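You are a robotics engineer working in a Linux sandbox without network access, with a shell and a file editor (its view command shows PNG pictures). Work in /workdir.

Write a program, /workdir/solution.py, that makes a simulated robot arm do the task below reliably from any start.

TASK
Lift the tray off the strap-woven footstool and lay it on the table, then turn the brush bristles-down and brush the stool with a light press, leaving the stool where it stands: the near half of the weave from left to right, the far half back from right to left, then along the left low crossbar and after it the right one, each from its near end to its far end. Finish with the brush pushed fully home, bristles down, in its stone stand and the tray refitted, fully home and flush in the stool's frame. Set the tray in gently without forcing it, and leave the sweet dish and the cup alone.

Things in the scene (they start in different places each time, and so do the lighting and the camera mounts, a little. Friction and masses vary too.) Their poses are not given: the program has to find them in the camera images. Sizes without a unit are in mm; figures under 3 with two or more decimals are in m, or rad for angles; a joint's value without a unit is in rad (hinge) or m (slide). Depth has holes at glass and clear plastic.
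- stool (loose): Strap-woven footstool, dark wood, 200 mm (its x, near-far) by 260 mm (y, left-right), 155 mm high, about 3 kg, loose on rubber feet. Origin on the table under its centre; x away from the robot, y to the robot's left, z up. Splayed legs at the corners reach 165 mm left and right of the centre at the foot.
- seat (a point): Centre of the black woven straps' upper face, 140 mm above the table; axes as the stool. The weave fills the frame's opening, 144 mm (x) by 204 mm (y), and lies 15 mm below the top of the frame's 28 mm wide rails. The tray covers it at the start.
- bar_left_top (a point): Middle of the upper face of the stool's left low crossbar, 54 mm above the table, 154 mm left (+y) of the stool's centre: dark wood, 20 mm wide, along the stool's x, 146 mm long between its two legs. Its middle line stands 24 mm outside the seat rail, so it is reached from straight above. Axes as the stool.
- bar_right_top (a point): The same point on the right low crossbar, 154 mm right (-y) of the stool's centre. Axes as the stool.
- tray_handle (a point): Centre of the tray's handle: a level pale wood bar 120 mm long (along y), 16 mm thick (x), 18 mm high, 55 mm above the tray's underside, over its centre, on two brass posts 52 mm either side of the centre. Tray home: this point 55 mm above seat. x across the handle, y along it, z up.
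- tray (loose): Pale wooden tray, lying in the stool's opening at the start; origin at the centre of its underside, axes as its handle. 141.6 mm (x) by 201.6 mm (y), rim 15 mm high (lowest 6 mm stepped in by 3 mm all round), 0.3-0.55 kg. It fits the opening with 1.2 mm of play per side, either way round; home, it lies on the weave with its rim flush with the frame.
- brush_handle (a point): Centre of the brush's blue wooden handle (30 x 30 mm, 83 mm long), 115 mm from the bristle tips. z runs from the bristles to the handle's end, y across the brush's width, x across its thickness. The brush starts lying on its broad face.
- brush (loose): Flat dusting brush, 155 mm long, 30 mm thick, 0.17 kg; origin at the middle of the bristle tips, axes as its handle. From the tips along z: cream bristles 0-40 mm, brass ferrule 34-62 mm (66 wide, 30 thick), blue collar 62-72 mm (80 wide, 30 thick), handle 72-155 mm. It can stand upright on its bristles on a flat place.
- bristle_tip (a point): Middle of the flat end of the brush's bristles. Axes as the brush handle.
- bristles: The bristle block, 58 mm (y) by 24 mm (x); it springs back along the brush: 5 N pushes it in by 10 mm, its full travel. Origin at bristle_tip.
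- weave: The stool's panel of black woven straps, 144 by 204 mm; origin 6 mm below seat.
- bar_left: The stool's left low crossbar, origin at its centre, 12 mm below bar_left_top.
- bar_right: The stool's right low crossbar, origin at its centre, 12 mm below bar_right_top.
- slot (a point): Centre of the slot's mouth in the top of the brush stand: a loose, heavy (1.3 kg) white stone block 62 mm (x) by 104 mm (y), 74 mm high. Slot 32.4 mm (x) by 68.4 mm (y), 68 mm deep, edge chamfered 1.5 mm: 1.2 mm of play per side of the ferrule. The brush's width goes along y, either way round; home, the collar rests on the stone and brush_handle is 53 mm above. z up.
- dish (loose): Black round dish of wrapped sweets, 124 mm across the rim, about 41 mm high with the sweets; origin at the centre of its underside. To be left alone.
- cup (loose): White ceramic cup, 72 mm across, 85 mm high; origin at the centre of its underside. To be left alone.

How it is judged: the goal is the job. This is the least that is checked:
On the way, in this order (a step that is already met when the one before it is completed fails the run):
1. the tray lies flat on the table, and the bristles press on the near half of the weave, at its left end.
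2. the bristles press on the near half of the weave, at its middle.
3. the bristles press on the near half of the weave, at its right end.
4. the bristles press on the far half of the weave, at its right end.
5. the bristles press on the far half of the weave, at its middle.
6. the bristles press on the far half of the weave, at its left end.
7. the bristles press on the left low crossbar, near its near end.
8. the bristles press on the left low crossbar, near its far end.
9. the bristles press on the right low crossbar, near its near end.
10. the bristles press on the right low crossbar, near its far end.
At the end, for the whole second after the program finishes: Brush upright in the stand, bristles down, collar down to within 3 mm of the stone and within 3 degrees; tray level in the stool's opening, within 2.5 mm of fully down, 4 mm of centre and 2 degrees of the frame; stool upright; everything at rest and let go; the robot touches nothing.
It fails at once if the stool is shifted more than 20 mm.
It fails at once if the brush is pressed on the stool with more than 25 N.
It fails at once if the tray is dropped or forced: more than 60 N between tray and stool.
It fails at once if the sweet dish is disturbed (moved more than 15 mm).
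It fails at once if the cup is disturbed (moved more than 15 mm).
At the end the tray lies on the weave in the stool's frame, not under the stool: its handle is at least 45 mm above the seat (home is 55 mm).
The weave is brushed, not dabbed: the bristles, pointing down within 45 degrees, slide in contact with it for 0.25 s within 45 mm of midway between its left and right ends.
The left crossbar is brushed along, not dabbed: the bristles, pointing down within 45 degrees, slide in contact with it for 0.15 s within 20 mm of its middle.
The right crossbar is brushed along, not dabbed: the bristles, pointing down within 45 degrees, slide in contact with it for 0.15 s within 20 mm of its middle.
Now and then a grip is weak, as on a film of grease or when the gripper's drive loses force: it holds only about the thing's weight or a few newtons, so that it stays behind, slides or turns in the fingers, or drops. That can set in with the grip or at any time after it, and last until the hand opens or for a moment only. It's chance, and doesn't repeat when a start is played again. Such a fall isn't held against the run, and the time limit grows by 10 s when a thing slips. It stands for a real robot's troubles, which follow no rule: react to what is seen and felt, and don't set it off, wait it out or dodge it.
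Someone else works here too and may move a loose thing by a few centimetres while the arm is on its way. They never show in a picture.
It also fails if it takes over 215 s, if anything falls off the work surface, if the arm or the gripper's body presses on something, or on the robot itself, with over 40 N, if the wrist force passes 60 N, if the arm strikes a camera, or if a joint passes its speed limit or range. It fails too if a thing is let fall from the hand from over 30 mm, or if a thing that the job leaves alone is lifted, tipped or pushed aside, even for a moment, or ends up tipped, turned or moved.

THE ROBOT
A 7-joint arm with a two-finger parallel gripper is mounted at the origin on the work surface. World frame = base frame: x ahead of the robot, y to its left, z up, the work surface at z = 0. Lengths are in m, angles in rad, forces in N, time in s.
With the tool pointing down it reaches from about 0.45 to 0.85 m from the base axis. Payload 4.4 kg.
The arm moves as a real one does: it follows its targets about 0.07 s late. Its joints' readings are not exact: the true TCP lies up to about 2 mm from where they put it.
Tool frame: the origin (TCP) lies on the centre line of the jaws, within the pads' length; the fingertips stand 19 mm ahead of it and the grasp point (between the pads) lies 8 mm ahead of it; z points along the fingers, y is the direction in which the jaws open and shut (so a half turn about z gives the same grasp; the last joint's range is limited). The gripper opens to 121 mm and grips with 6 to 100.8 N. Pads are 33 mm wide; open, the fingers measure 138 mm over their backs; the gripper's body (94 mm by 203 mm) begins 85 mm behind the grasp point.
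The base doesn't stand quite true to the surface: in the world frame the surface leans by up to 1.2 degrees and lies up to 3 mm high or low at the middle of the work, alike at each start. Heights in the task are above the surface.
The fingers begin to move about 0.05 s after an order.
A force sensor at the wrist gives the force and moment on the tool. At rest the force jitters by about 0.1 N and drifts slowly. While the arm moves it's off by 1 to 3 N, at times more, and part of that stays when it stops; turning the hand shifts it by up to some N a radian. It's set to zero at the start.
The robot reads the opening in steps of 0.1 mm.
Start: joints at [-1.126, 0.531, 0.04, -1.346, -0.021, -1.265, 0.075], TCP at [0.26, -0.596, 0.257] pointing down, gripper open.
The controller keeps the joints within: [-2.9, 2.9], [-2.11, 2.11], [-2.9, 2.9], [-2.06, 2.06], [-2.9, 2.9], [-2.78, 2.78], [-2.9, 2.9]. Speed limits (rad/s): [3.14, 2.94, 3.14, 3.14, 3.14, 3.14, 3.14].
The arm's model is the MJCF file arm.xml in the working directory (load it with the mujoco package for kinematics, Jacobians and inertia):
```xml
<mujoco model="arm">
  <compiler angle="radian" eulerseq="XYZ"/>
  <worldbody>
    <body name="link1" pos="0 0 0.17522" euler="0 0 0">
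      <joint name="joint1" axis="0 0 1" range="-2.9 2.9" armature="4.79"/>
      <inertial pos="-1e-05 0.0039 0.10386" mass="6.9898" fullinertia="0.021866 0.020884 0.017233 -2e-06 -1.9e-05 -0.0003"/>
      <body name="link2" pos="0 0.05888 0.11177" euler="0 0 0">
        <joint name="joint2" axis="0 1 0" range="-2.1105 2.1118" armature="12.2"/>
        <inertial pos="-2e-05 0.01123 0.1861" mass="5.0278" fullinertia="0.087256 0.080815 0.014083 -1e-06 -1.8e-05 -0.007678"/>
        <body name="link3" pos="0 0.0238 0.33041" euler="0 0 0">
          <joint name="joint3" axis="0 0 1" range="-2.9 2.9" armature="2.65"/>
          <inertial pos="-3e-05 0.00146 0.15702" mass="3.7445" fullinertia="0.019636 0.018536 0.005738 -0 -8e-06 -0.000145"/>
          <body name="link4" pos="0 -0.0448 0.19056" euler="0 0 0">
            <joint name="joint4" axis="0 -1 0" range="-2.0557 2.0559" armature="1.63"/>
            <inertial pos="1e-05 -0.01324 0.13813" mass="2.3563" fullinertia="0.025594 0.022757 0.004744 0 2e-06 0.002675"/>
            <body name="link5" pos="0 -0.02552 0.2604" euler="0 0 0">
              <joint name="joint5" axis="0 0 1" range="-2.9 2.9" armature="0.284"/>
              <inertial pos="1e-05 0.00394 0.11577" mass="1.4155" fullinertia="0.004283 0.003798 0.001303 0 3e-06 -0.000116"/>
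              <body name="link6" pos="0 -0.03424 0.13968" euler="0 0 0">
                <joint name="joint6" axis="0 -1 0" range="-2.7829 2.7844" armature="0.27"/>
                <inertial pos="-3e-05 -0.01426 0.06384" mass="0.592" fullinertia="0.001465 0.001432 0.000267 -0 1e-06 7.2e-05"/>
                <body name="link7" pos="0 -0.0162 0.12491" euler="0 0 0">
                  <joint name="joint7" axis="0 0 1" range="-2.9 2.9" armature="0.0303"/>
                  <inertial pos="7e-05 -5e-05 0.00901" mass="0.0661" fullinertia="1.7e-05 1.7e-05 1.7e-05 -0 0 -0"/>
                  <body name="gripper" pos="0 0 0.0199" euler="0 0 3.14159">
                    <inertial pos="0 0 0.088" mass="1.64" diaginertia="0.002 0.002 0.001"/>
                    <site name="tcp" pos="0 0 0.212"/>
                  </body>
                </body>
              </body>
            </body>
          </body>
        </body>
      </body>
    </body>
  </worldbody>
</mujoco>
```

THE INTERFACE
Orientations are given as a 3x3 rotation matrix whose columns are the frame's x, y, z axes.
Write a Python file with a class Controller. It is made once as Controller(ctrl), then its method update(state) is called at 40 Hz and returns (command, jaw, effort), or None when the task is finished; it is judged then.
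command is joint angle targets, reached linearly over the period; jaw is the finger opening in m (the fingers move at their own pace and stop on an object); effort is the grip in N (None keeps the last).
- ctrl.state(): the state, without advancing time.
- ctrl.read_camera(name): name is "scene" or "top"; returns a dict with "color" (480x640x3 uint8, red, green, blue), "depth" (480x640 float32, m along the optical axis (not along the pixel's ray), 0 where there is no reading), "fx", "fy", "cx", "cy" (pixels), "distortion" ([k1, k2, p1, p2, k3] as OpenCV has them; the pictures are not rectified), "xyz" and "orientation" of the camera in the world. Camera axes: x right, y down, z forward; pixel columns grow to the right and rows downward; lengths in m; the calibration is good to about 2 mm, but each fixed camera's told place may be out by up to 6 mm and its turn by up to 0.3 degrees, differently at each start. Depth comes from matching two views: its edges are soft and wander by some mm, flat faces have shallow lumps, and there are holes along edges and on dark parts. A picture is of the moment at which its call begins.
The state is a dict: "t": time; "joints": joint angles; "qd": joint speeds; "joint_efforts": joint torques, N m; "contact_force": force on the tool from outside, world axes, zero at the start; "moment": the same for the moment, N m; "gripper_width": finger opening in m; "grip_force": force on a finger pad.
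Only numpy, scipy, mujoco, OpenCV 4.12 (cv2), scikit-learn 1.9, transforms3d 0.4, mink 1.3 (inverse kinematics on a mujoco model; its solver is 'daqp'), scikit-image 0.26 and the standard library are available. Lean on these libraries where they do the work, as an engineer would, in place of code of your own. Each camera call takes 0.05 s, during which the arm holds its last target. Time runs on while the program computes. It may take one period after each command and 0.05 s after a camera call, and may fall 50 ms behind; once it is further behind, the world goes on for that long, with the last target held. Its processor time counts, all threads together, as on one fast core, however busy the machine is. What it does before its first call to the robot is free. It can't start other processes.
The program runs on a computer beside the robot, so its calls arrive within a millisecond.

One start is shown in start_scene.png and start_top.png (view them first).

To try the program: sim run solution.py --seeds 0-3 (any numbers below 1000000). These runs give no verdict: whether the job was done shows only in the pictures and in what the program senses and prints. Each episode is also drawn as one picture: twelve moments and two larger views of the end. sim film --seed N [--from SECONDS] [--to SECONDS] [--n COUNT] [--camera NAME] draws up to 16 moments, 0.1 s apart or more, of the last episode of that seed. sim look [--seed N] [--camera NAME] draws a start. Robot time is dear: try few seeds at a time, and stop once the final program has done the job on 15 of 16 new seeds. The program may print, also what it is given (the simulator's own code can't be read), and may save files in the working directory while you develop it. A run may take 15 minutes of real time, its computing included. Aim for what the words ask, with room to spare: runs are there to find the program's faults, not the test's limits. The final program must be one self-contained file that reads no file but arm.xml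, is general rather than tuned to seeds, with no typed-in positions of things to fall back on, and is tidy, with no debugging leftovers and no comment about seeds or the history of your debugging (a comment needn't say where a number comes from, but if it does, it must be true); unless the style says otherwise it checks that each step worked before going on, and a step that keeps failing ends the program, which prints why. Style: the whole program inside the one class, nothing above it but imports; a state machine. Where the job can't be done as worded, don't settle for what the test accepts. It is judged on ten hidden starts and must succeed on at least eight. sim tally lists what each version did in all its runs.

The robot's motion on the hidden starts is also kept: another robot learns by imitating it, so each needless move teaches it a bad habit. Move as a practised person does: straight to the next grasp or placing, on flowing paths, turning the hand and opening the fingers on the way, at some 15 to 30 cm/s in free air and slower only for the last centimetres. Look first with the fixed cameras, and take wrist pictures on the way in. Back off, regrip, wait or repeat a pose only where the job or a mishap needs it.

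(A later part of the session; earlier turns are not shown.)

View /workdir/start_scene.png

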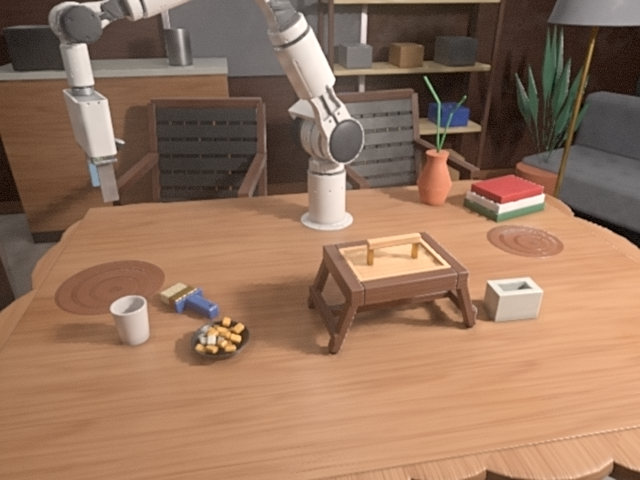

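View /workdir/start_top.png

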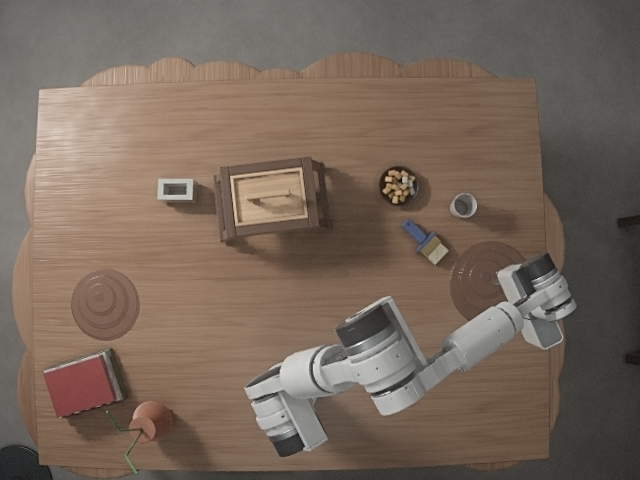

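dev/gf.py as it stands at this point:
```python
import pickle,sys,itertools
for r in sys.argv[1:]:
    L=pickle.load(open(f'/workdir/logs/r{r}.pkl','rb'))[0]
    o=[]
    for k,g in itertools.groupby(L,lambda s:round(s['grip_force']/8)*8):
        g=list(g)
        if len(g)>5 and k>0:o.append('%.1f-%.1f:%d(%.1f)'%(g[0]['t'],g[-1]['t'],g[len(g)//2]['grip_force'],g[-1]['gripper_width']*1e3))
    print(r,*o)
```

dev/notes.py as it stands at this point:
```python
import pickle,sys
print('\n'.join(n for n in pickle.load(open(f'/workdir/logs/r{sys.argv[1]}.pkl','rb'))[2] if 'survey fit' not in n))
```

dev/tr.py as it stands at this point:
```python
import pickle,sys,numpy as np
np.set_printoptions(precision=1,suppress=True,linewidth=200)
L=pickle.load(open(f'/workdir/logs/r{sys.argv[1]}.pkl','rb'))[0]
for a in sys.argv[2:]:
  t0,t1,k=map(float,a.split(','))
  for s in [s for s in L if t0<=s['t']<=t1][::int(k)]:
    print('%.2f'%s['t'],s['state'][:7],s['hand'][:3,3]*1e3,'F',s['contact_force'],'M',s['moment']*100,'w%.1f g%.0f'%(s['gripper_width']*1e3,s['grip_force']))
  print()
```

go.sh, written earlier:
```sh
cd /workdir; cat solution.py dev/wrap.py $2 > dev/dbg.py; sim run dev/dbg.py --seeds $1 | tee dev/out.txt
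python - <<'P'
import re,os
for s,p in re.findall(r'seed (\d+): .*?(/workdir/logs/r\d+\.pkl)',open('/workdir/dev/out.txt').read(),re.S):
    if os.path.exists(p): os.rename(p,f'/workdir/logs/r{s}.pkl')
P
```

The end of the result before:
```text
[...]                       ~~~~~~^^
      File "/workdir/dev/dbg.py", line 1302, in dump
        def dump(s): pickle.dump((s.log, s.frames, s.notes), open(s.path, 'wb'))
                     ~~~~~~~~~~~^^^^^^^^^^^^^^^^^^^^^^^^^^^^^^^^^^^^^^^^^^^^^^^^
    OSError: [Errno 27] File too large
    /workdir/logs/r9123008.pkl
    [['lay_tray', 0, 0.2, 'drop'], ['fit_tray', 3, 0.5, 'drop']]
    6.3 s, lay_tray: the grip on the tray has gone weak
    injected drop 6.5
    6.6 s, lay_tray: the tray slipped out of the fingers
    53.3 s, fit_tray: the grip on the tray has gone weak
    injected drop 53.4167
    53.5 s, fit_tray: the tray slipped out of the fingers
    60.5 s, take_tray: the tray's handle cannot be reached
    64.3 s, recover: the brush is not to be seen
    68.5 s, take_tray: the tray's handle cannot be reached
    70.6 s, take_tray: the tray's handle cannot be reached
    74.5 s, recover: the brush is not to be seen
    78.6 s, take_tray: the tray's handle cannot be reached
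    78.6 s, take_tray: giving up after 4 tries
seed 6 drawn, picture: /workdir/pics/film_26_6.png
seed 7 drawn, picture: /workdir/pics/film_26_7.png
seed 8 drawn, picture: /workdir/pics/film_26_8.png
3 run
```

```bash
cd /workdir/dev; python gf.py 6; python notes.py 6 | sed -n '/^19/,$p' | grep -v -E "fit (stool|hand|stand)" | head -90; python tr.py 6 25.0,25.9,2
```

View /workdir/pics/film_26_7.png

View /workdir/pics/film_26_8.png

```text
6 5.5-8.8:84(15.7) 13.5-14.8:84(29.6) 20.5-23.4:84(29.6) 25.3-25.5:84(29.8) 25.6-26.0:35(29.9) 30.1-52.4:84(29.8) 56.3-56.4:85(29.8) 62.2-66.4:85(15.7)
19.06 take_brush fit brush d=[-1.4 -0.1  0. ] a=2.2 q=0.70
19.08 take_brush fit brush d=[ 0.9 -1.1 -0. ] a=1.5 q=0.78
19.11 take_brush fit tray d=[-0.3 -0.9 -0. ] a=0.3 q=0.66
19.13 take_brush fit tray d=[ 1.7  0.6 -0. ] a=0.4 q=0.87
20.51 take_brush CLOSED w=29.6 shift [0. 0. 0.]
20.81 ===== stand_brush
22.66 stand_brush fit brush d=[-0.6 -0.6 -2. ] a=0.0 q=0.76
22.66 stand_brush fit brush d=[-0.8 -0.8 -2.2] a=0.2 q=0.74
      grip [114.    0.   61.7] tilt 110.0
      twists [-0.03]
24.81 stand_brush fit brush d=[ 0.  -0.9 -0. ] a=3.1 q=0.73
25.33 stand_brush CLOSED w=29.8 shift [0. 0. 0.]
25.91 stand_brush LOWER False off floor [0.1 0.  2.4]
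      twists [-0.03]
26.08 ===== recover
27.23 recover fit tray d=[-1.1  0.3 -1.8] a=0.3 q=0.89
27.23 recover fit tray d=[-1.1  0.3 -1.8] a=0.3 q=0.90
27.23 recover fit tray d=[-0.9  4.3 -1.8] a=0.2 q=0.89
27.23 recover fit tray d=[7.6 2.4 5.3] a=7.3 q=0.66
27.23 recover fit tray d=[-4.4  4.   0.9] a=6.8 q=0.55
27.23 recover fit tray d=[-1.4 -3.7 -1.8] a=0.3 q=0.89
27.23 recover fit tray d=[ 0.1 -0.  -0. ] a=0.2 q=0.89
27.23 recover fit tray d=[ 1.  -0.3 -0. ] a=0.1 q=0.87
27.89 recover fit brush d=[ 1.2 -0.6 -1.1] a=1.2 q=0.79
27.89 recover fit brush d=[-8.3  9.8 -4.2] a=9.8 q=0.52
27.89 recover fit brush d=[13.2  8.  -3.1] a=9.4 q=0.55
27.89 recover fit brush d=[13.2  8.  -3.1] a=9.4 q=0.55
27.89 recover fit brush d=[13.2  8.  -3.1] a=9.4 q=0.55
27.89 recover fit brush d=[13.2  8.  -3.1] a=9.4 q=0.55
27.89 recover fit brush d=[ 0.3 -0.2  0.1] a=0.3 q=0.80
27.89 recover fit brush d=[ 0.6  0.3 -0. ] a=1.4 q=0.76
27.99 ===== take_brush
28.69 take_brush fit brush d=[-0.  -0.3  0. ] a=0.2 q=0.68
28.72 take_brush fit brush d=[0.3 0.5 0. ] a=0.4 q=0.76
28.74 take_brush fit tray d=[-0.6 -0.3  0. ] a=0.5 q=0.69
28.77 take_brush fit tray d=[ 1.9  0.1 -0. ] a=0.4 q=0.87
30.14 take_brush CLOSED w=29.8 shift [0. 0. 0.]
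30.44 ===== sweep
32.99 sweep fit brush d=[-0.  -0.4 -1.9] a=0.0 q=0.65
32.99 sweep fit brush d=[ 0.   0.2 -1.9] a=0.6 q=0.67
      grip [  0.4   0.  128.9] tilt 180.0
39.07 sweep fit brush d=[-0.  -0.4  0.3] a=0.0 q=0.72
39.07 sweep fit brush d=[0.  0.5 0.2] a=1.0 q=0.71
      grip [  0.6   0.  128.7] tilt 180.0
44.14 sweep fit brush d=[-0.  -0.2 -0.5] a=0.0 q=0.92
44.14 sweep fit brush d=[ 0.   0.8 -0.5] a=0.9 q=0.86
      grip [  0.7   0.  128.9] tilt 180.0
47.39 ===== stow_brush
49.52 stow_brush fit brush d=[-2.6 -0.6  3.1] a=0.0 q=0.77
49.52 stow_brush fit brush d=[-2.  -0.5  3.3] a=0.5 q=0.76
      grip [  0.5   0.  128.7] tilt 180.0
52.34 stow_brush LOWER False off floor [ 0.   0.  -4.3]
      twists [-0.03]
52.94 ===== take_brush
53.69 take_brush fit brush d=[-4.  -2.2 -3.2] a=2.2 q=0.94
53.69 take_brush fit brush d=[-4.  -2.2 -5.2] a=2.0 q=0.94
53.69 take_brush fit brush d=[ 5.5  6.4 -0.6] a=7.7 q=0.38
53.69 take_brush fit brush d=[ 3.7 11.4 -9.4] a=4.0 q=0.42
53.69 take_brush fit brush d=[ 4.9  6.6 -0.9] a=14.7 q=0.44
53.69 take_brush fit brush d=[-1.8  0.5  2. ] a=5.0 q=0.49
53.69 take_brush fit brush d=[ 0.2  0.3 -0.5] a=1.0 q=0.95
53.69 take_brush fit brush d=[0.1 2.1 0. ] a=13.3 q=0.67
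55.99 take_brush CLOSED w=29.8 shift [-0.3  1.5  0. ]
56.34 take_brush LOWER False off floor [-0.4 -0.2  2.7]
      twists [-0.03]
56.52 ===== recover
57.67 recover fit tray d=[-1.2  0.3 -1.8] a=0.3 q=0.90
57.67 recover fit tray d=[-1.2  0.3 -1.8] a=0.3 q=0.90
57.67 recover fit tray d=[-1.   4.3 -1.7] a=0.3 q=0.88
57.67 recover fit tray d=[-0.3 12.4 -1.4] a=1.9 q=0.76
57.67 recover fit tray d=[-5.1  0.6 -1.9] a=0.3 q=0.90
57.67 recover fit tray d=[-1.4 -3.7 -1.8] a=0.3 q=0.89
57.67 recover fit tray d=[ 0.1 -0.1  0. ] a=0.2 q=0.89
57.67 recover fit tray d=[ 0.9 -0.2 -0. ] a=0.1 q=0.85
58.38 recover fit brush d=[ 2.1 -2.3  0.6] a=0.7 q=0.91
58.38 recover fit brush d=[-4.1  3.3  2.9] a=19.7 q=0.38
58.38 recover fit brush d=[6.9 4.8 1.5] a=18.1 q=0.34
58.38 recover fit brush d=[ -1.7   8.6 -11.3] a=2.5 q=0.48
58.38 recover fit brush d=[ 4.8  1.8 -6.5] a=7.2 q=0.42
58.38 recover fit brush d=[ 3.6  6.5 -9. ] a=4.6 q=0.40
58.38 recover fit brush d=[-0.3  0.5 -0.1] a=0.3 q=0.93
58.38 recover fit brush d=[2.2 1.4 0. ] a=8.5 q=0.68
58.66 ===== take_tray
60.68 take_tray fit tray d=[-0.8 -1.  -0. ] a=0.6 q=0.65
60.71 take_tray fit tray d=[ 2.1  0.8 -0. ] a=0.5 q=0.87
60.76 take_tray fit brush d=[-0.3 -0.9 -1.5] a=1.4 q=0.95
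62.16 take_tray CLOSED w=15.7 shift [0. 0. 0.]
62.71 ===== fit_tray
64.61 fit_tray fit tray d=[ 0.   0.7 -1.2] a=0.0 q=0.78
64.61 fit_tray fit tray d=[ 0.   0.7 -1.2] a=0.1 q=0.79
25.01 stand_b [ 456.2 -356.6  124.3] F [ 0.  -1.4 -0.1] M [-5.2 -1.1 -1.1] w41.6 g0
25.06 stand_b [ 456.  -357.2  124. ] F [ 0.6 -0.9  0.1] M [-4.5 -1.5 -1.5] w39.5 g0
25.11 stand_b [ 455.8 -357.4  123.8] F [ 0.7 -0.8  0.4] M [-1.8 -0.8 -1.5] w37.5 g0
25.16 stand_b [ 455.8 -357.4  123.8] F [ 0.6 -0.8  0.2] M [-1.5 -1.  -1.4] w35.4 g0
25.21 stand_b [ 455.8 -357.3  123.8] F [ 0.7 -0.8  0.4] M [ 2.1  1.2 -1. ] w33.4 g0
25.26 stand_b [ 455.9 -357.1  123.8] F [ 0.3 -0.8  0.5] M [ 2.9  3.5 -1.4] w31.4 g0
25.31 stand_b [ 456.  -357.   123.8] F [ 0.4 -1.1  0.8] M [-1.6  8.3 -1.2] w29.8 g59
25.36 stand_b [ 456.1 -356.9  123.8] F [ 0.1 -0.9  0.6] M [-3.7  9.2 -1.2] w29.8 g85
25.41 stand_b [ 456.2 -356.8  123.8] F [ 0.4 -1.1  0.3] M [-7.   6.8 -2.2] w29.8 g85
25.46 stand_b [ 456.4 -356.8  124.1] F [ 0.2 -0.7  0. ] M [ 4.8 11.8 -2.6] w29.8 g85
25.51 stand_b [ 456.5 -356.6  125.1] F [ 1.5 -1.8 -1.3] M [-11.1  -6.1  -1.2] w29.9 g47
25.56 stand_b [ 456.  -356.1  127.3] F [ 0.8 -1.3 -1.9] M [ 2.7  2.9 -2.1] w29.9 g36
25.61 stand_b [ 456.1 -356.   129.8] F [-0.1 -1.  -0.8] M [ 2.2  3.4 -2.3] w29.9 g35
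25.66 stand_b [ 456.6 -356.3  130.9] F [ 0.4 -1.3 -1.1] M [-2.9 -0.5 -1.3] w29.9 g35
25.71 stand_b [ 457.  -356.5  130.6] F [ 0.3 -1.2 -1.6] M [-3.4 -1.  -1. ] w29.9 g35
25.76 stand_b [ 457.1 -356.6  129.6] F [ 0.8 -1.2 -1.4] M [-3.9 -3.7 -1.7] w29.9 g35
25.81 stand_b [ 457.  -356.5  128.4] F [ 1.  -0.7 -1.4] M [-2.2 -1.8 -2.3] w29.9 g35
25.86 stand_b [ 456.8 -356.4  127.2] F [ 1.  -1.  -1.8] M [-0.9 -1.3 -2.3] w29.9 g35
```

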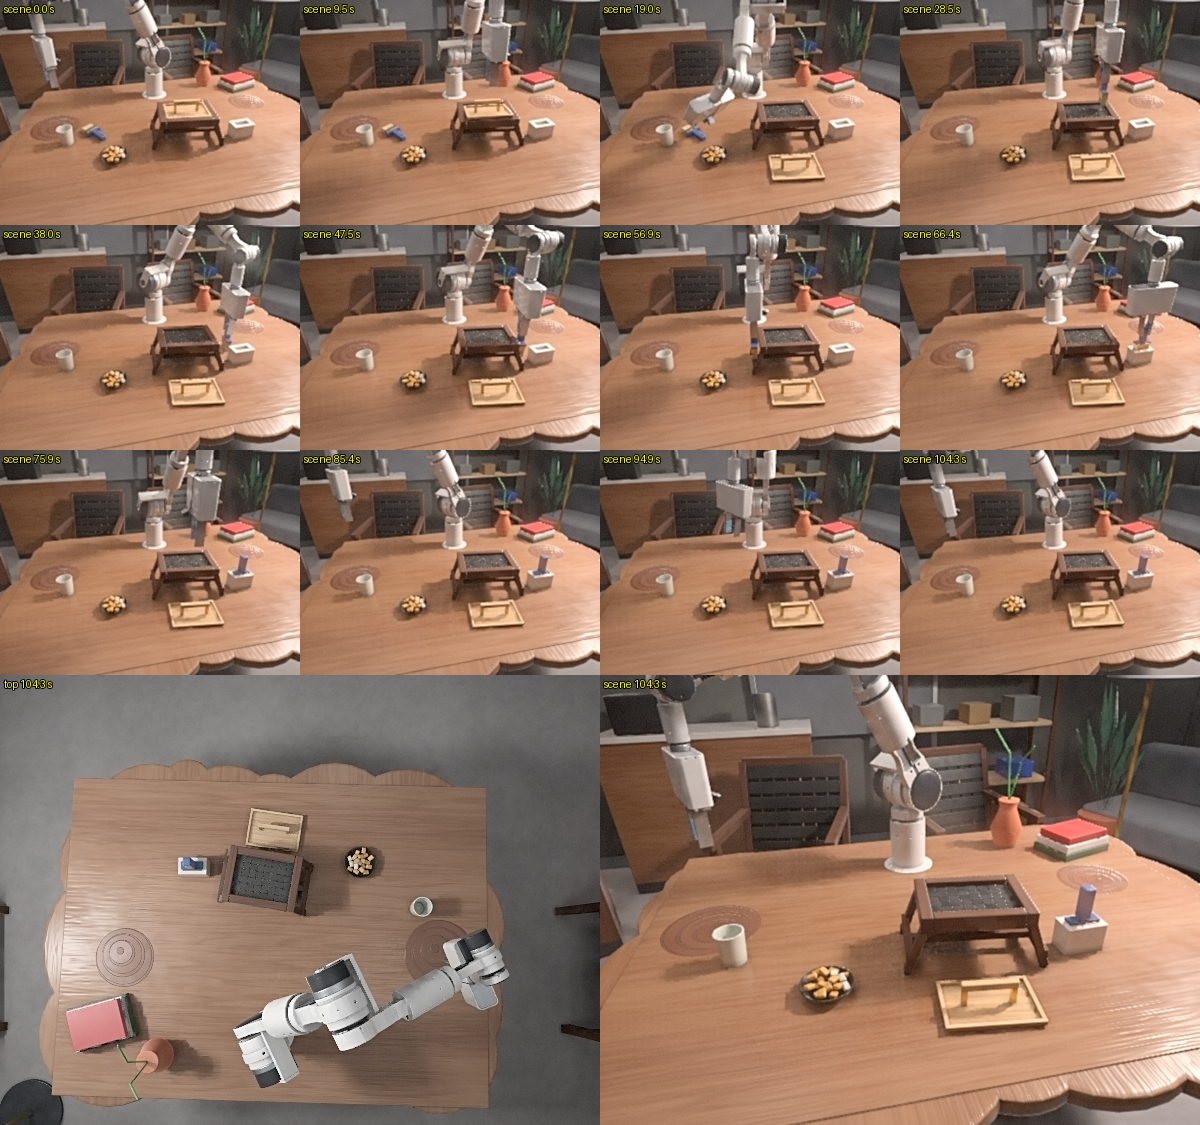

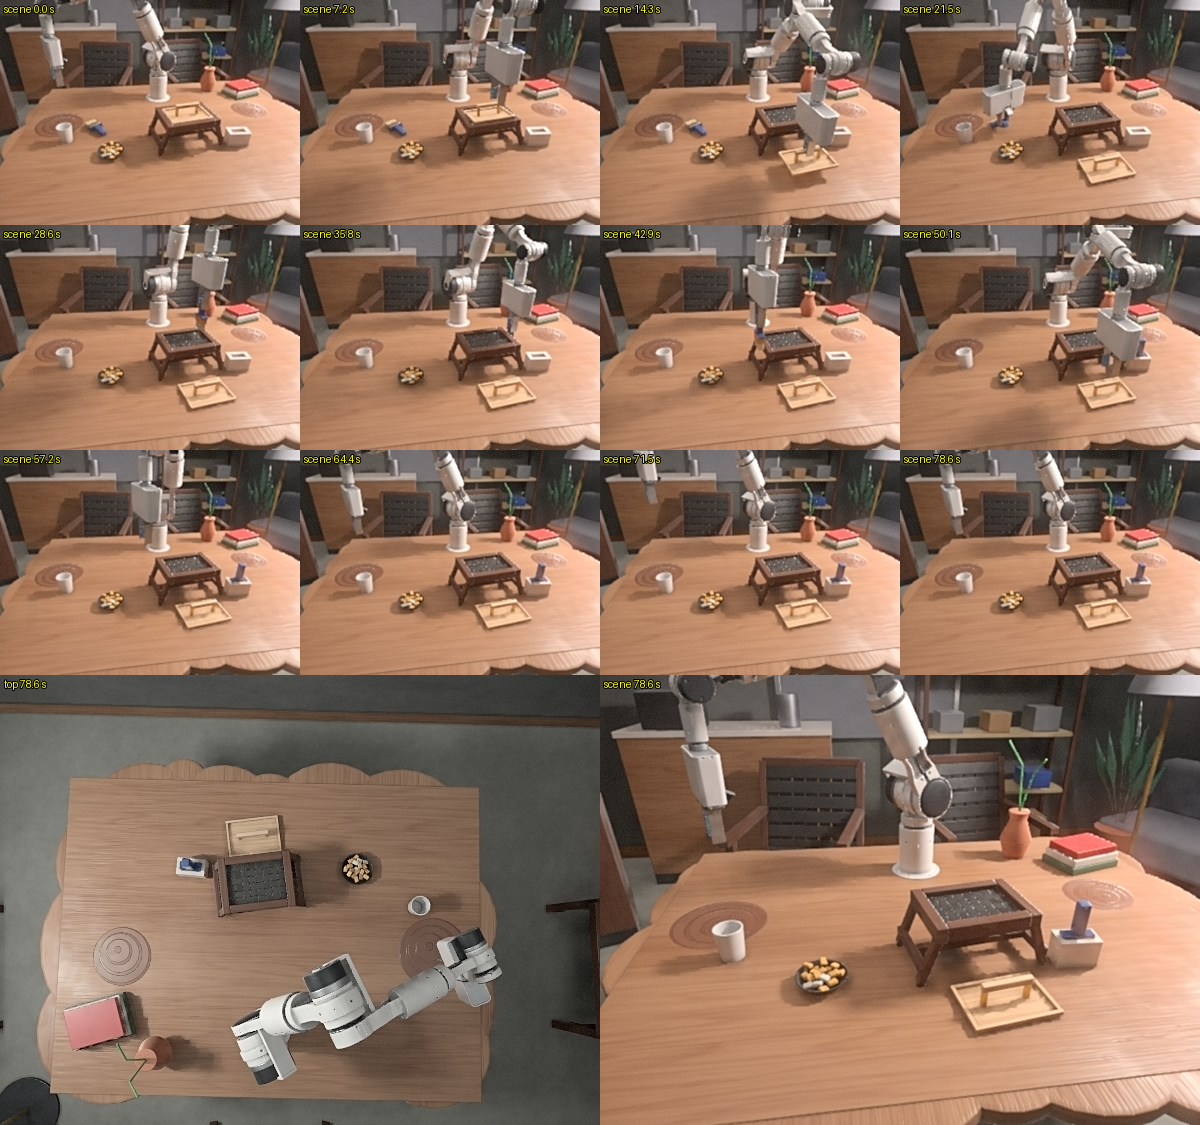

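```bash
cd /workdir && wc solution.py && sed -n 1,420p solution.py
```

```bash
cd /workdir && sed -n 421,850p solution.py
```

```bash
cd /workdir && sed -n '851,$p' solution.py
```

```bash
cd /workdir/dev && ls . ../logs ../data; for f in go.sh wrap.py inj.py plan.json gf.py tr.py notes.py ed.py; do echo "=== $f"; cat $f; done; cd ..; sim tally
```

```text
 1254  7328 66784 solution.py
import itertools
from collections import Counter, deque
from types import SimpleNamespace

import cv2
import mink
import mujoco
import numpy as np
from scipy.spatial import KDTree
from scipy.spatial.transform import Rotation
from sklearn.cluster import DBSCAN


class Controller:
    """Takes the tray off the stool, brushes the stool, stows the brush and refits the tray.

    A state machine. Each state is a generator that yields once per control period and
    returns the next state's name; a failed check raises Mishap, which leads to `recover`.

    Poses are 4x4 matrices in the table frame: the scene camera's view of the world, levelled
    so that the table is z = 0. Things are found by fitting box models to depth and to colour
    edges. The hand is fitted in the same pictures, which cancels the camera's own error.
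    """

    class Mishap(Exception):
        """A step did not go as it should."""

    PERIOD = 0.025
    TRIES = 4                    # mishaps of one state that end the program
    FAST, SPIN = 0.27, 1.3       # in free air: m/s, rad/s
    CREEP = 0.05                 # m/s, while looking on the way in
    BUMP = 18.0                  # N of wrist force that counts as a collision
    GRIP = 85.0                  # N
    OPEN = 0.06                  # finger opening around a handle
    HOVER = 0.075                # above a grasp, where the way in begins
    GRASP_POINT = 0.008          # ahead of the TCP
    WRIST, SHOULDER = 0.357, (0, 0, 0.287)    # behind the TCP; in the arm's frame
    SEAT, RAIL, BAR, STONE = 0.140, 0.155, 0.054, 0.074    # heights above the table
    COLLAR = 0.062               # from the bristle tips to the collar
    PRESS = 0.006                # bristle compression when brushing (3 N)
    SAG = 0.0033                 # bristle compression under the brush's own weight
    CELL, CORNER, CELLS = 0.005, (-0.2, -1.0), (280, 400)    # grid of the height map

    # Strokes in the stool's frame: height of the surface, speed, path of the bristle tips.
    STROKES = (
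        (SEAT, 0.13, ((-0.036, 0.084), (-0.036, -0.084), (0.036, -0.084), (0.036, 0.084))),
        (BAR, 0.08, ((-0.039, 0.155), (0.039, 0.155))),
        (BAR, 0.08, ((-0.039, -0.155), (0.039, -0.155))),
    )
    # How a thing is gripped: a point on its handle, the handle's thickness, the thing's axes
    # that the jaws may close along, the degrees the hand may lean by about the jaws, and the
    # turn in the fingers that can be told from noise.
    HANDLES = {
        "tray": SimpleNamespace(point=(0, 0, 0.049), width=0.016, axes=(0,), lean=30, play=0.02),
        "brush": SimpleNamespace(point=(0, 0, 0.119), width=0.030, axes=(1, 0), lean=90, play=0.11),
    }
    HOLDERS = {"tray": "stool", "brush": "stand"}
    # Shapes are boxes in mm: x from, x to, y from, y to, z from, z to. The hand's first two
    # boxes are its fingers, shut; the brush's first two are its blue parts.
    FINGERS = [(-16.5, 16.5, 0.3, 8.5, -72, 19), (-16.5, 16.5, -8.5, -0.3, -72, 19)]
    SHAPES = {
        "hand": FINGERS + [(-29, 29, -99.5, 99.5, -210, -96)],
        "stool": [(-100, 100, 102, 130, 119, 155), (-100, 100, -130, -102, 119, 155),
                  (72, 100, -102, 102, 119, 155), (-100, -72, -102, 102, 119, 155)],
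        "tray": [(-70.8, 70.8, 92.8, 100.8, 6, 15), (-70.8, 70.8, -100.8, -92.8, 6, 15),
                 (62.8, 70.8, -92.8, 92.8, 6, 15), (-70.8, -62.8, -92.8, 92.8, 6, 15),
                 (-67.8, 67.8, -97.8, 97.8, 0, 6), (-8, 8, -60, 60, 46, 64),
                 (-4.5, 4.5, 47.5, 56.5, 6, 46), (-4.5, 4.5, -56.5, -47.5, 6, 46)],
        "stand": [(-31, 31, 35, 52, 0, 74), (-31, 31, -52, -35, 0, 74),
                  (17, 31, -35, 35, 0, 74), (-31, -17, -35, 35, 0, 74)],
        "brush": [(-15, 15, -15, 15, 72, 155), (-15, 15, -40, 40, 62, 72),
                  (-15, 15, -33, 33, 34, 61.5), (-12, 12, -29, 29, 0, 33.5)],
    }
    # Further boxes that are kept clear of but not fitted to pictures.
    BULK = {
        "hand": [(-65, 47, -104, 104, -212, -76), (-55, 55, -55, 55, -400, -213)],
        "stool": [(-71, 71, -101, 101, 128, 140), (-72, 72, 144, 164, 30, 54), (-72, 72, -164, -144, 30, 54)]
        + [(x, x + 27, y, y + 34, 0, 118) for x in (-100, 73) for y in (-165, 131)],
    }
    # How far a fit may stray from its guess, along and about the thing's own axes.
    FREE = (0.02, 0.02, 0.02, 0.3, 0.3, 0.3)
    SEEN = 0.56                  # share of a model that must agree with the picture

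    def __init__(self, ctrl):
        self.ctrl = ctrl
        self.arm = mujoco.MjModel.from_xml_path("arm.xml")
        self.command = mink.Configuration(self.arm)
        self.scratch = mink.Configuration(self.arm)
        self.tcp_task = mink.FrameTask("tcp", "site", position_cost=1.0, orientation_cost=0.4)
        self.elbow_task = mink.PostureTask(self.arm, cost=[0, 0, 0.02, 0, 0, 0, 0], gain=0.02)
        self.elbow_task.set_target(np.zeros(7))
        self.limits = [mink.ConfigurationLimit(self.arm),
                       mink.VelocityLimit(self.arm, {f"joint{n}": 2.2 for n in range(1, 8)})]

        self.models = {name: self.make_model(boxes) for name, boxes in self.SHAPES.items()}
        self.bulks = {name: self.make_model(boxes + self.BULK.get(name, []))
                      for name, boxes in self.SHAPES.items()}
        self.bulks["hand"] = self.make_model(self.FINGERS + self.BULK["hand"], step=0.02)
        brush, hand = self.models["brush"], self.models["hand"]
        brush.blue, brush.bevel = brush.face_box < 2, 0.0012
        # The hand's body has round corners and open ends, and its fingers have no upper end.
        hand.true_edges = np.where(hand.edge_box < 2, hand.outward[:, 2] >= 0, hand.outward[:, 2] != 0)
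        hand.true_faces = hand.normals[:, 2] == 0
        self.shut_hand = hand

        self.rectifiers = {}
        self.levellers = {"scene": np.eye(4), "top": np.eye(4)}    # told world -> table frame
        self.base = np.eye(4)        # table frame -> the arm's frame
        self.felt_base = None        # the same, as confirmed by touch at the stool
        self.pose = {}               # latest pose of each thing
        self.clutter = np.zeros(self.CELLS, np.float32)
        self.rest_pose = self.scene_camera = None

        self.goal = None             # where the TCP ends up, in the arm's frame
        self.legs = []               # moves under way, which overlap to round the corners
        self.stalled = 0
        self.jaw, self.effort = 0.121, self.GRIP
        self.held = self.grip = None    # the thing in the hand, and its pose in the tool frame
        self.grip_weight = 0.0       # how much measuring the grip rests on
        self.twists = []             # the tray's heading as seen, less as the joints have it
        self.slipped = self.weak = False    # since it was gripped: seen to move, felt to slacken
        self.wary = True
        self.wrenches = deque(maxlen=8)
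        self.sensed = None

        self.strokes_done = 0
        self.mishaps = Counter()
        self.state, self.routine = "survey", self.survey()

    # ------------------------------------------------------------------ state machine

    def update(self, state):
        self.sensed = state
        self.wrenches.append(np.r_[state["contact_force"], state["moment"]])
        if self.goal is None:
            self.command.update(np.array(state["joints"]))
            self.goal = self.tcp(state["joints"])
        while True:
            try:
                self.watch()
                next(self.routine)
                return self.next_joints(), self.jaw, self.effort
            except StopIteration as finished:
                following = finished.value
            except self.Mishap as mishap:
                following = self.handle(mishap)
            if following is None:
                return None
            self.state, self.routine = following, getattr(self, following)()

    def watch(self):
        """Checks made in every period, whatever the state."""
        if self.held and self.sensed["gripper_width"] < self.HANDLES[self.held].width - 0.005:
            lost = self.held
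            self.pose[lost] = self.hand() @ self.grip
            self.held = None
            raise self.Mishap(f"the {lost} slipped out of the fingers")
        if self.held and not self.weak and self.sensed["grip_force"] < self.GRIP / 2:
            self.report(f"the grip on the {self.held} has gone weak")
            self.weak = True
        if self.wary and np.linalg.norm(self.wrench(2)[:3]) > self.BUMP:
            raise self.Mishap("bumped into something")
        if self.stalled > 40:
            raise self.Mishap("the arm cannot follow the path")

    def handle(self, mishap):
        self.halt()
        self.wary = False
        self.mishaps[self.state] += 1
        self.report(mishap)
        if self.mishaps[self.state] >= self.TRIES:
            self.report(f"giving up after {self.TRIES} tries")
            return None
        return "recover" if self.rest_pose is not None else "survey"

    def report(self, news):
        print(f"{self.sensed['t']:.1f} s, {self.state}: {news}")

    def next_job(self):
        """The state that the progress so far and the things' places call for."""
        brushed = self.strokes_done == len(self.STROKES)
        if self.held == "tray":
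            return "fit_tray" if brushed else "lay_tray"
        if self.held == "brush":
            if self.slipped or self.weak and not brushed or not self.gripped_from_end(self.grip):
                return "stand_brush"
            return "stow_brush" if brushed else "sweep"
        if not brushed:
            return "take_brush" if self.tray_on_table() else "take_tray"
        if not self.is_home("brush"):
            return "take_brush"
        return "finish" if self.is_home("tray") else "take_tray"

    # ------------------------------------------------------------------ states

    def survey(self):
        """Finds the table and everything on it with both cameras."""
        scene, top = views = [self.picture("scene"), self.picture("top")]
        tables = [self.fit_table(view) for view in views]
        for view, table in zip(views, tables):
            self.move_camera(view, np.linalg.inv(table))
        self.scene_camera = scene
        self.pose["stool"] = self.search(scene, "stool", self.clumps(top, 0.13, 0.17))
        self.pose["tray"] = self.home("tray")
        yield from self.follow(scene, "stool", noise=0)
        seen_from_top = self.refine([top], "stool", self.pose["stool"], self.resting(self.pose["stool"]))[0]
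        self.move_camera(top, self.frame((self.pose["stool"] - seen_from_top)[:3, 3]))
        self.base = self.between(*(np.linalg.inv(mend) for mend in self.levellers.values()), 0.5)
        self.pose["stand"] = self.search(scene, "stand", self.clumps(top, 0.058, 0.082))
        yield from self.follow(scene, "stand", noise=0)
        yield from self.find(views, "brush")
        self.map_clutter(views)
        self.rest_pose = self.aim()
        return self.next_job()

    def take_tray(self):
        yield from self.pick("tray")
        yield from self.lift(0.048)
        return self.next_job()

    def lay_tray(self):
        spot = self.free_spot()
        hover = yield from self.hand_pose_for(self.raised(spot, 0.045))
        yield from self.travel(hover, lead=0.3)
        view = yield from self.look_on_the_way(self.raised(hover, -0.028))
        yield from self.check_grip(view)
        if not (yield from self.lower(self.placing(spot), ((0.004, 0.04), (-0.008, 0.015)), 3.0)):
            raise self.Mishap("the tray did not meet the table")
        yield from self.release()
        self.pose["tray"] = self.flattened("tray", self.pose["tray"])
        yield from self.withdraw(0.045)
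        return self.next_job()

    def take_brush(self):
        from_slot = self.gap(self.pose["brush"], self.home("brush"))[0] < 0.04
        yield from self.pick("brush")
        yield from self.lift(0.07 if from_slot else 0.02)
        return self.next_job()

    def stand_brush(self):
        """Stands the brush on its bristles and takes it anew by the end of its handle.

        A hand that leans far enough to pick up the lying brush cannot reach the stone stand.
        """
        upright = yield from self.plan_standing(self.command.q, self.aim(), self.grip)
        if upright is None:
            raise self.Mishap("there is no place within reach to stand the brush")
        for _ in range(3):
            place = upright @ np.linalg.inv(self.grip)
            yield from self.travel(self.raised(place, 0.028), lead=0.25, margin=0.015)
            view = yield from self.look_on_the_way(self.raised(place, 0.012))
            yield from self.check_grip(view)
            if self.tilt(self.aim() @ self.grip) < 0.07:
                break
        yield from self.go(self.raised(upright, -self.SAG) @ np.linalg.inv(self.grip), 0.04, ramp=0.25)
        across_width = abs(self.grip[1, 1]) > 0.7
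        yield from self.release(0.05 if across_width else 0.1)
        self.pose["brush"] = self.flattened("brush", self.pose["brush"])

        grasp = self.end_grasp(self.pose["brush"], self.aim())
        yield from self.go(self.pose["brush"] @ grasp, 0.1, ramp=0.4, lead=0.1)
        view = yield from self.look()
        seen, quality = self.refine([view], "brush", self.pose["brush"], self.resting(self.pose["brush"]))
        if quality < self.SEEN or self.gap(seen, self.pose["brush"])[0] > 0.008:
            raise self.Mishap("the brush did not stay standing")
        self.pose["brush"][:2, 3] = seen[:2, 3]
        self.start(self.pose["brush"] @ grasp, 0.04, ramp=0.15)
        yield from self.close_on("brush")
        yield from self.lift(0.03)
        return self.next_job()

    def sweep(self):
        """Makes the next stroke: both halves of the weave, or one crossbar."""
        height, speed, path = self.STROKES[self.strokes_done]
        pressed = height - self.PRESS - 0.001 * self.mishaps["sweep"]

        def brush_at(point, z):
            return self.pose["stool"] @ self.frame((*point, z), (0, 0, np.pi / 2))

        yield from self.approach(brush_at(path[0], self.RAIL + 0.035), "stool")
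        unloaded = self.wrench(6)
        if height < self.SEAT:
            self.start(self.placing(brush_at(path[0], self.RAIL)), 0.08, ramp=0.2)
            yield from self.go(self.placing(brush_at(path[0], height + 0.01)), 0.16, lead=0.25)
        yield from self.go(self.placing(brush_at(path[0], pressed)), 0.06, ramp=0.25, lead=0.05)
        for point in path[1:]:
            yield from self.drag(self.placing(brush_at(point, pressed)), speed, unloaded)
        self.strokes_done += 1
        yield from self.go(self.placing(brush_at(path[-1], self.RAIL + 0.025)), 0.2, ramp=0.35, lead=0.25)
        return self.next_job()

    def stow_brush(self):
        yield from self.approach(self.raised(self.pose["stand"], self.STONE + 0.04), "stand")
        stages = ((0.032, 0.05), (0.022, 0.018), (0.005, 0.035), (-0.006, 0.015))
        yield from self.insert(self.home("brush"), stages, shoulder=0.028, force=5.0)
        yield from self.release()
        yield from self.withdraw(0.055)
        return self.next_job()

    def fit_tray(self):
        yield from self.approach(self.raised(self.home("tray"), 0.055), "stool")
        home = self.home("tray") @ self.frame(rotvec=(0, 0, -np.mean(self.twists or 0)))
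        yield from self.insert(home, ((0.018, 0.04), (-0.006, 0.015)), shoulder=0.009, force=4.0)
        yield from self.release()
        return self.next_job()

    def finish(self):
        """Lifts the hand away and looks whether everything is home."""
        yield from self.go(self.raised(self.aim(), 0.09), 0.2, ramp=0.4)
        view = yield from self.look()
        for name in self.HOLDERS:
            yield from self.confirm_home(view, name)
        self.report("the job is done")
        return None

    def recover(self):
        """Backs away from a mishap, finds out where things are and carries on from there."""
        force = self.wrench(2)[:3]
        if np.linalg.norm(force) > self.BUMP / 2:
            back = self.hand()
            back[:3, 3] += 0.004 * force / np.linalg.norm(force)
            yield from self.go(back, 0.1, ramp=0.1)
        if not self.held:
            yield from self.open_to(self.OPEN)
        rise = 0.04 if self.held else 0.08
        if self.held == "brush":
            tips = (self.aim() @ self.grip)[:3, 3]
            at_stool = np.linalg.norm((tips - self.pose["stool"][:3, 3])[:2]) < 0.2
            rise = max(0.005, (self.RAIL if at_stool else self.STONE) + 0.02 - tips[2])
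        self.wary = np.linalg.norm(self.wrench(2)[:3]) < self.BUMP
        yield from self.go(self.raised(self.aim(), rise), 0.15, ramp=0.4)
        self.wary = True
        if self.held:
            yield from self.check_grip((yield from self.look()))
            return self.next_job()
        try:
            yield from self.take_stock()
        except self.Mishap:    # the arm may be hiding something
            yield from self.travel(self.rest_pose)
            yield from self.take_stock()
        return self.next_job()

    # ------------------------------------------------------------------ handling

    def pick(self, name):
        """Goes for a thing's handle, looks again on the way in, and grips it."""
        self.jaw, expected = self.OPEN, self.pose[name]
        grasp = yield from self.plan_grasp(name)
        yield from self.travel(self.raised(expected @ grasp, self.HOVER), lead=0.3)
        view = yield from self.look_on_the_way(self.raised(expected @ grasp, self.HOVER - 0.028))
        yield from self.follow_loose(view, name)
        distance, angle = self.gap(expected, self.pose[name])
        if distance > 0.007 or angle > 0.08:
            grasp = yield from self.plan_grasp(name)
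            yield from self.travel(self.raised(self.pose[name] @ grasp, self.HOVER - 0.035), lead=0.25)
        self.jaw = self.HANDLES[name].width + 0.02
        descent = self.start(self.pose[name] @ grasp, 0.08, ramp=0.35)
        if name == "brush" and not self.strokes_done:
            yield from self.follow(view, "tray")
        if name == "tray" and self.is_home("brush"):
            yield from self.confirm_home(view, "brush")
        while len(descent) > 3:
            yield
        yield from self.close_on(name)

    def close_on(self, name):
        """Closes gently, centring the hand on the handle if one finger touches first, and grips."""
        width, off_centre = self.HANDLES[name].width, 0.0
        self.jaw, self.effort = min(self.jaw, width + 0.016), 10.0
        moments = deque(maxlen=5)
        while self.jaw > width - 0.002:
            self.jaw -= 0.04 * self.PERIOD
            yield
            moments.append(self.wrench(1)[3:] @ self.goal[:3, 0])
            room = (self.sensed["gripper_width"] - width) / 2
            if not off_centre and 0.0005 < room < 0.008 and abs(moments[-1] - moments[0]) > 0.15:
                off_centre = -np.sign(moments[-1] - moments[0]) * (room + 0.0003)
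                self.jaw = self.sensed["gripper_width"]
                yield from self.go(self.aim() @ self.frame((0, off_centre, 0)), 0.05, ramp=0.1)
        self.jaw, self.effort = 0.0, self.GRIP
        for _ in range(12):
            yield
            if self.sensed["grip_force"] > 0.8 * self.GRIP and self.sensed["gripper_width"] < width + 0.001:
                break
        if abs(self.sensed["gripper_width"] - width) > 0.004:
            raise self.Mishap(f"the fingers did not close on the {name}'s handle")

        # What the pictures had wrong along the jaws is an error of range, if they face the camera.
        jaws, sight = self.aim()[:3, 1], self.sight_line(self.aim())
        if abs(jaws @ sight) > 0.7:
            self.base = self.base @ self.frame(sight * off_centre / (jaws @ sight))
            if name == "tray" and self.is_home(name):
                self.felt_base = self.base
        grip = np.linalg.inv(self.aim()) @ self.pose[name]
        self.grip = self.frame((0, -self.apply(grip, self.HANDLES[name].point)[1], 0)) @ grip
        self.held, self.grip_weight, self.slipped, self.weak = name, 0.0, False, False

    def square_up(self):
        """Grips the standing brush again if it has locked askew, which holds the fingers apart."""
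        width = self.HANDLES["brush"].width
        skew = (self.sensed["gripper_width"] - width + 0.0002) / width
        for turn in (skew, -2 * skew):
            if self.sensed["gripper_width"] < width + 0.0004:
                return
            yield from self.release(0.055)
            yield from self.go(self.aim() @ self.frame(rotvec=(0, 0, turn)), 0.05, ramp=0.15)
            self.pose["brush"] = self.aim() @ self.grip
            yield from self.close_on("brush")

    def lift(self, height):
        """Lifts the thing just gripped straight up, or sets it back if the grip goes weak."""
        if self.held == "brush" and self.gripped_from_end(self.grip):
            yield from self.square_up()
        place = self.aim()
        leg = self.start(self.raised(place, height), 0.12)
        while len(leg) * self.PERIOD > 0.2 and not self.weak:
            yield
        if self.weak:
            self.halt()
            yield from self.lower(place, ((0.005, 0.06), (0.0, 0.02)), 8.0)
```

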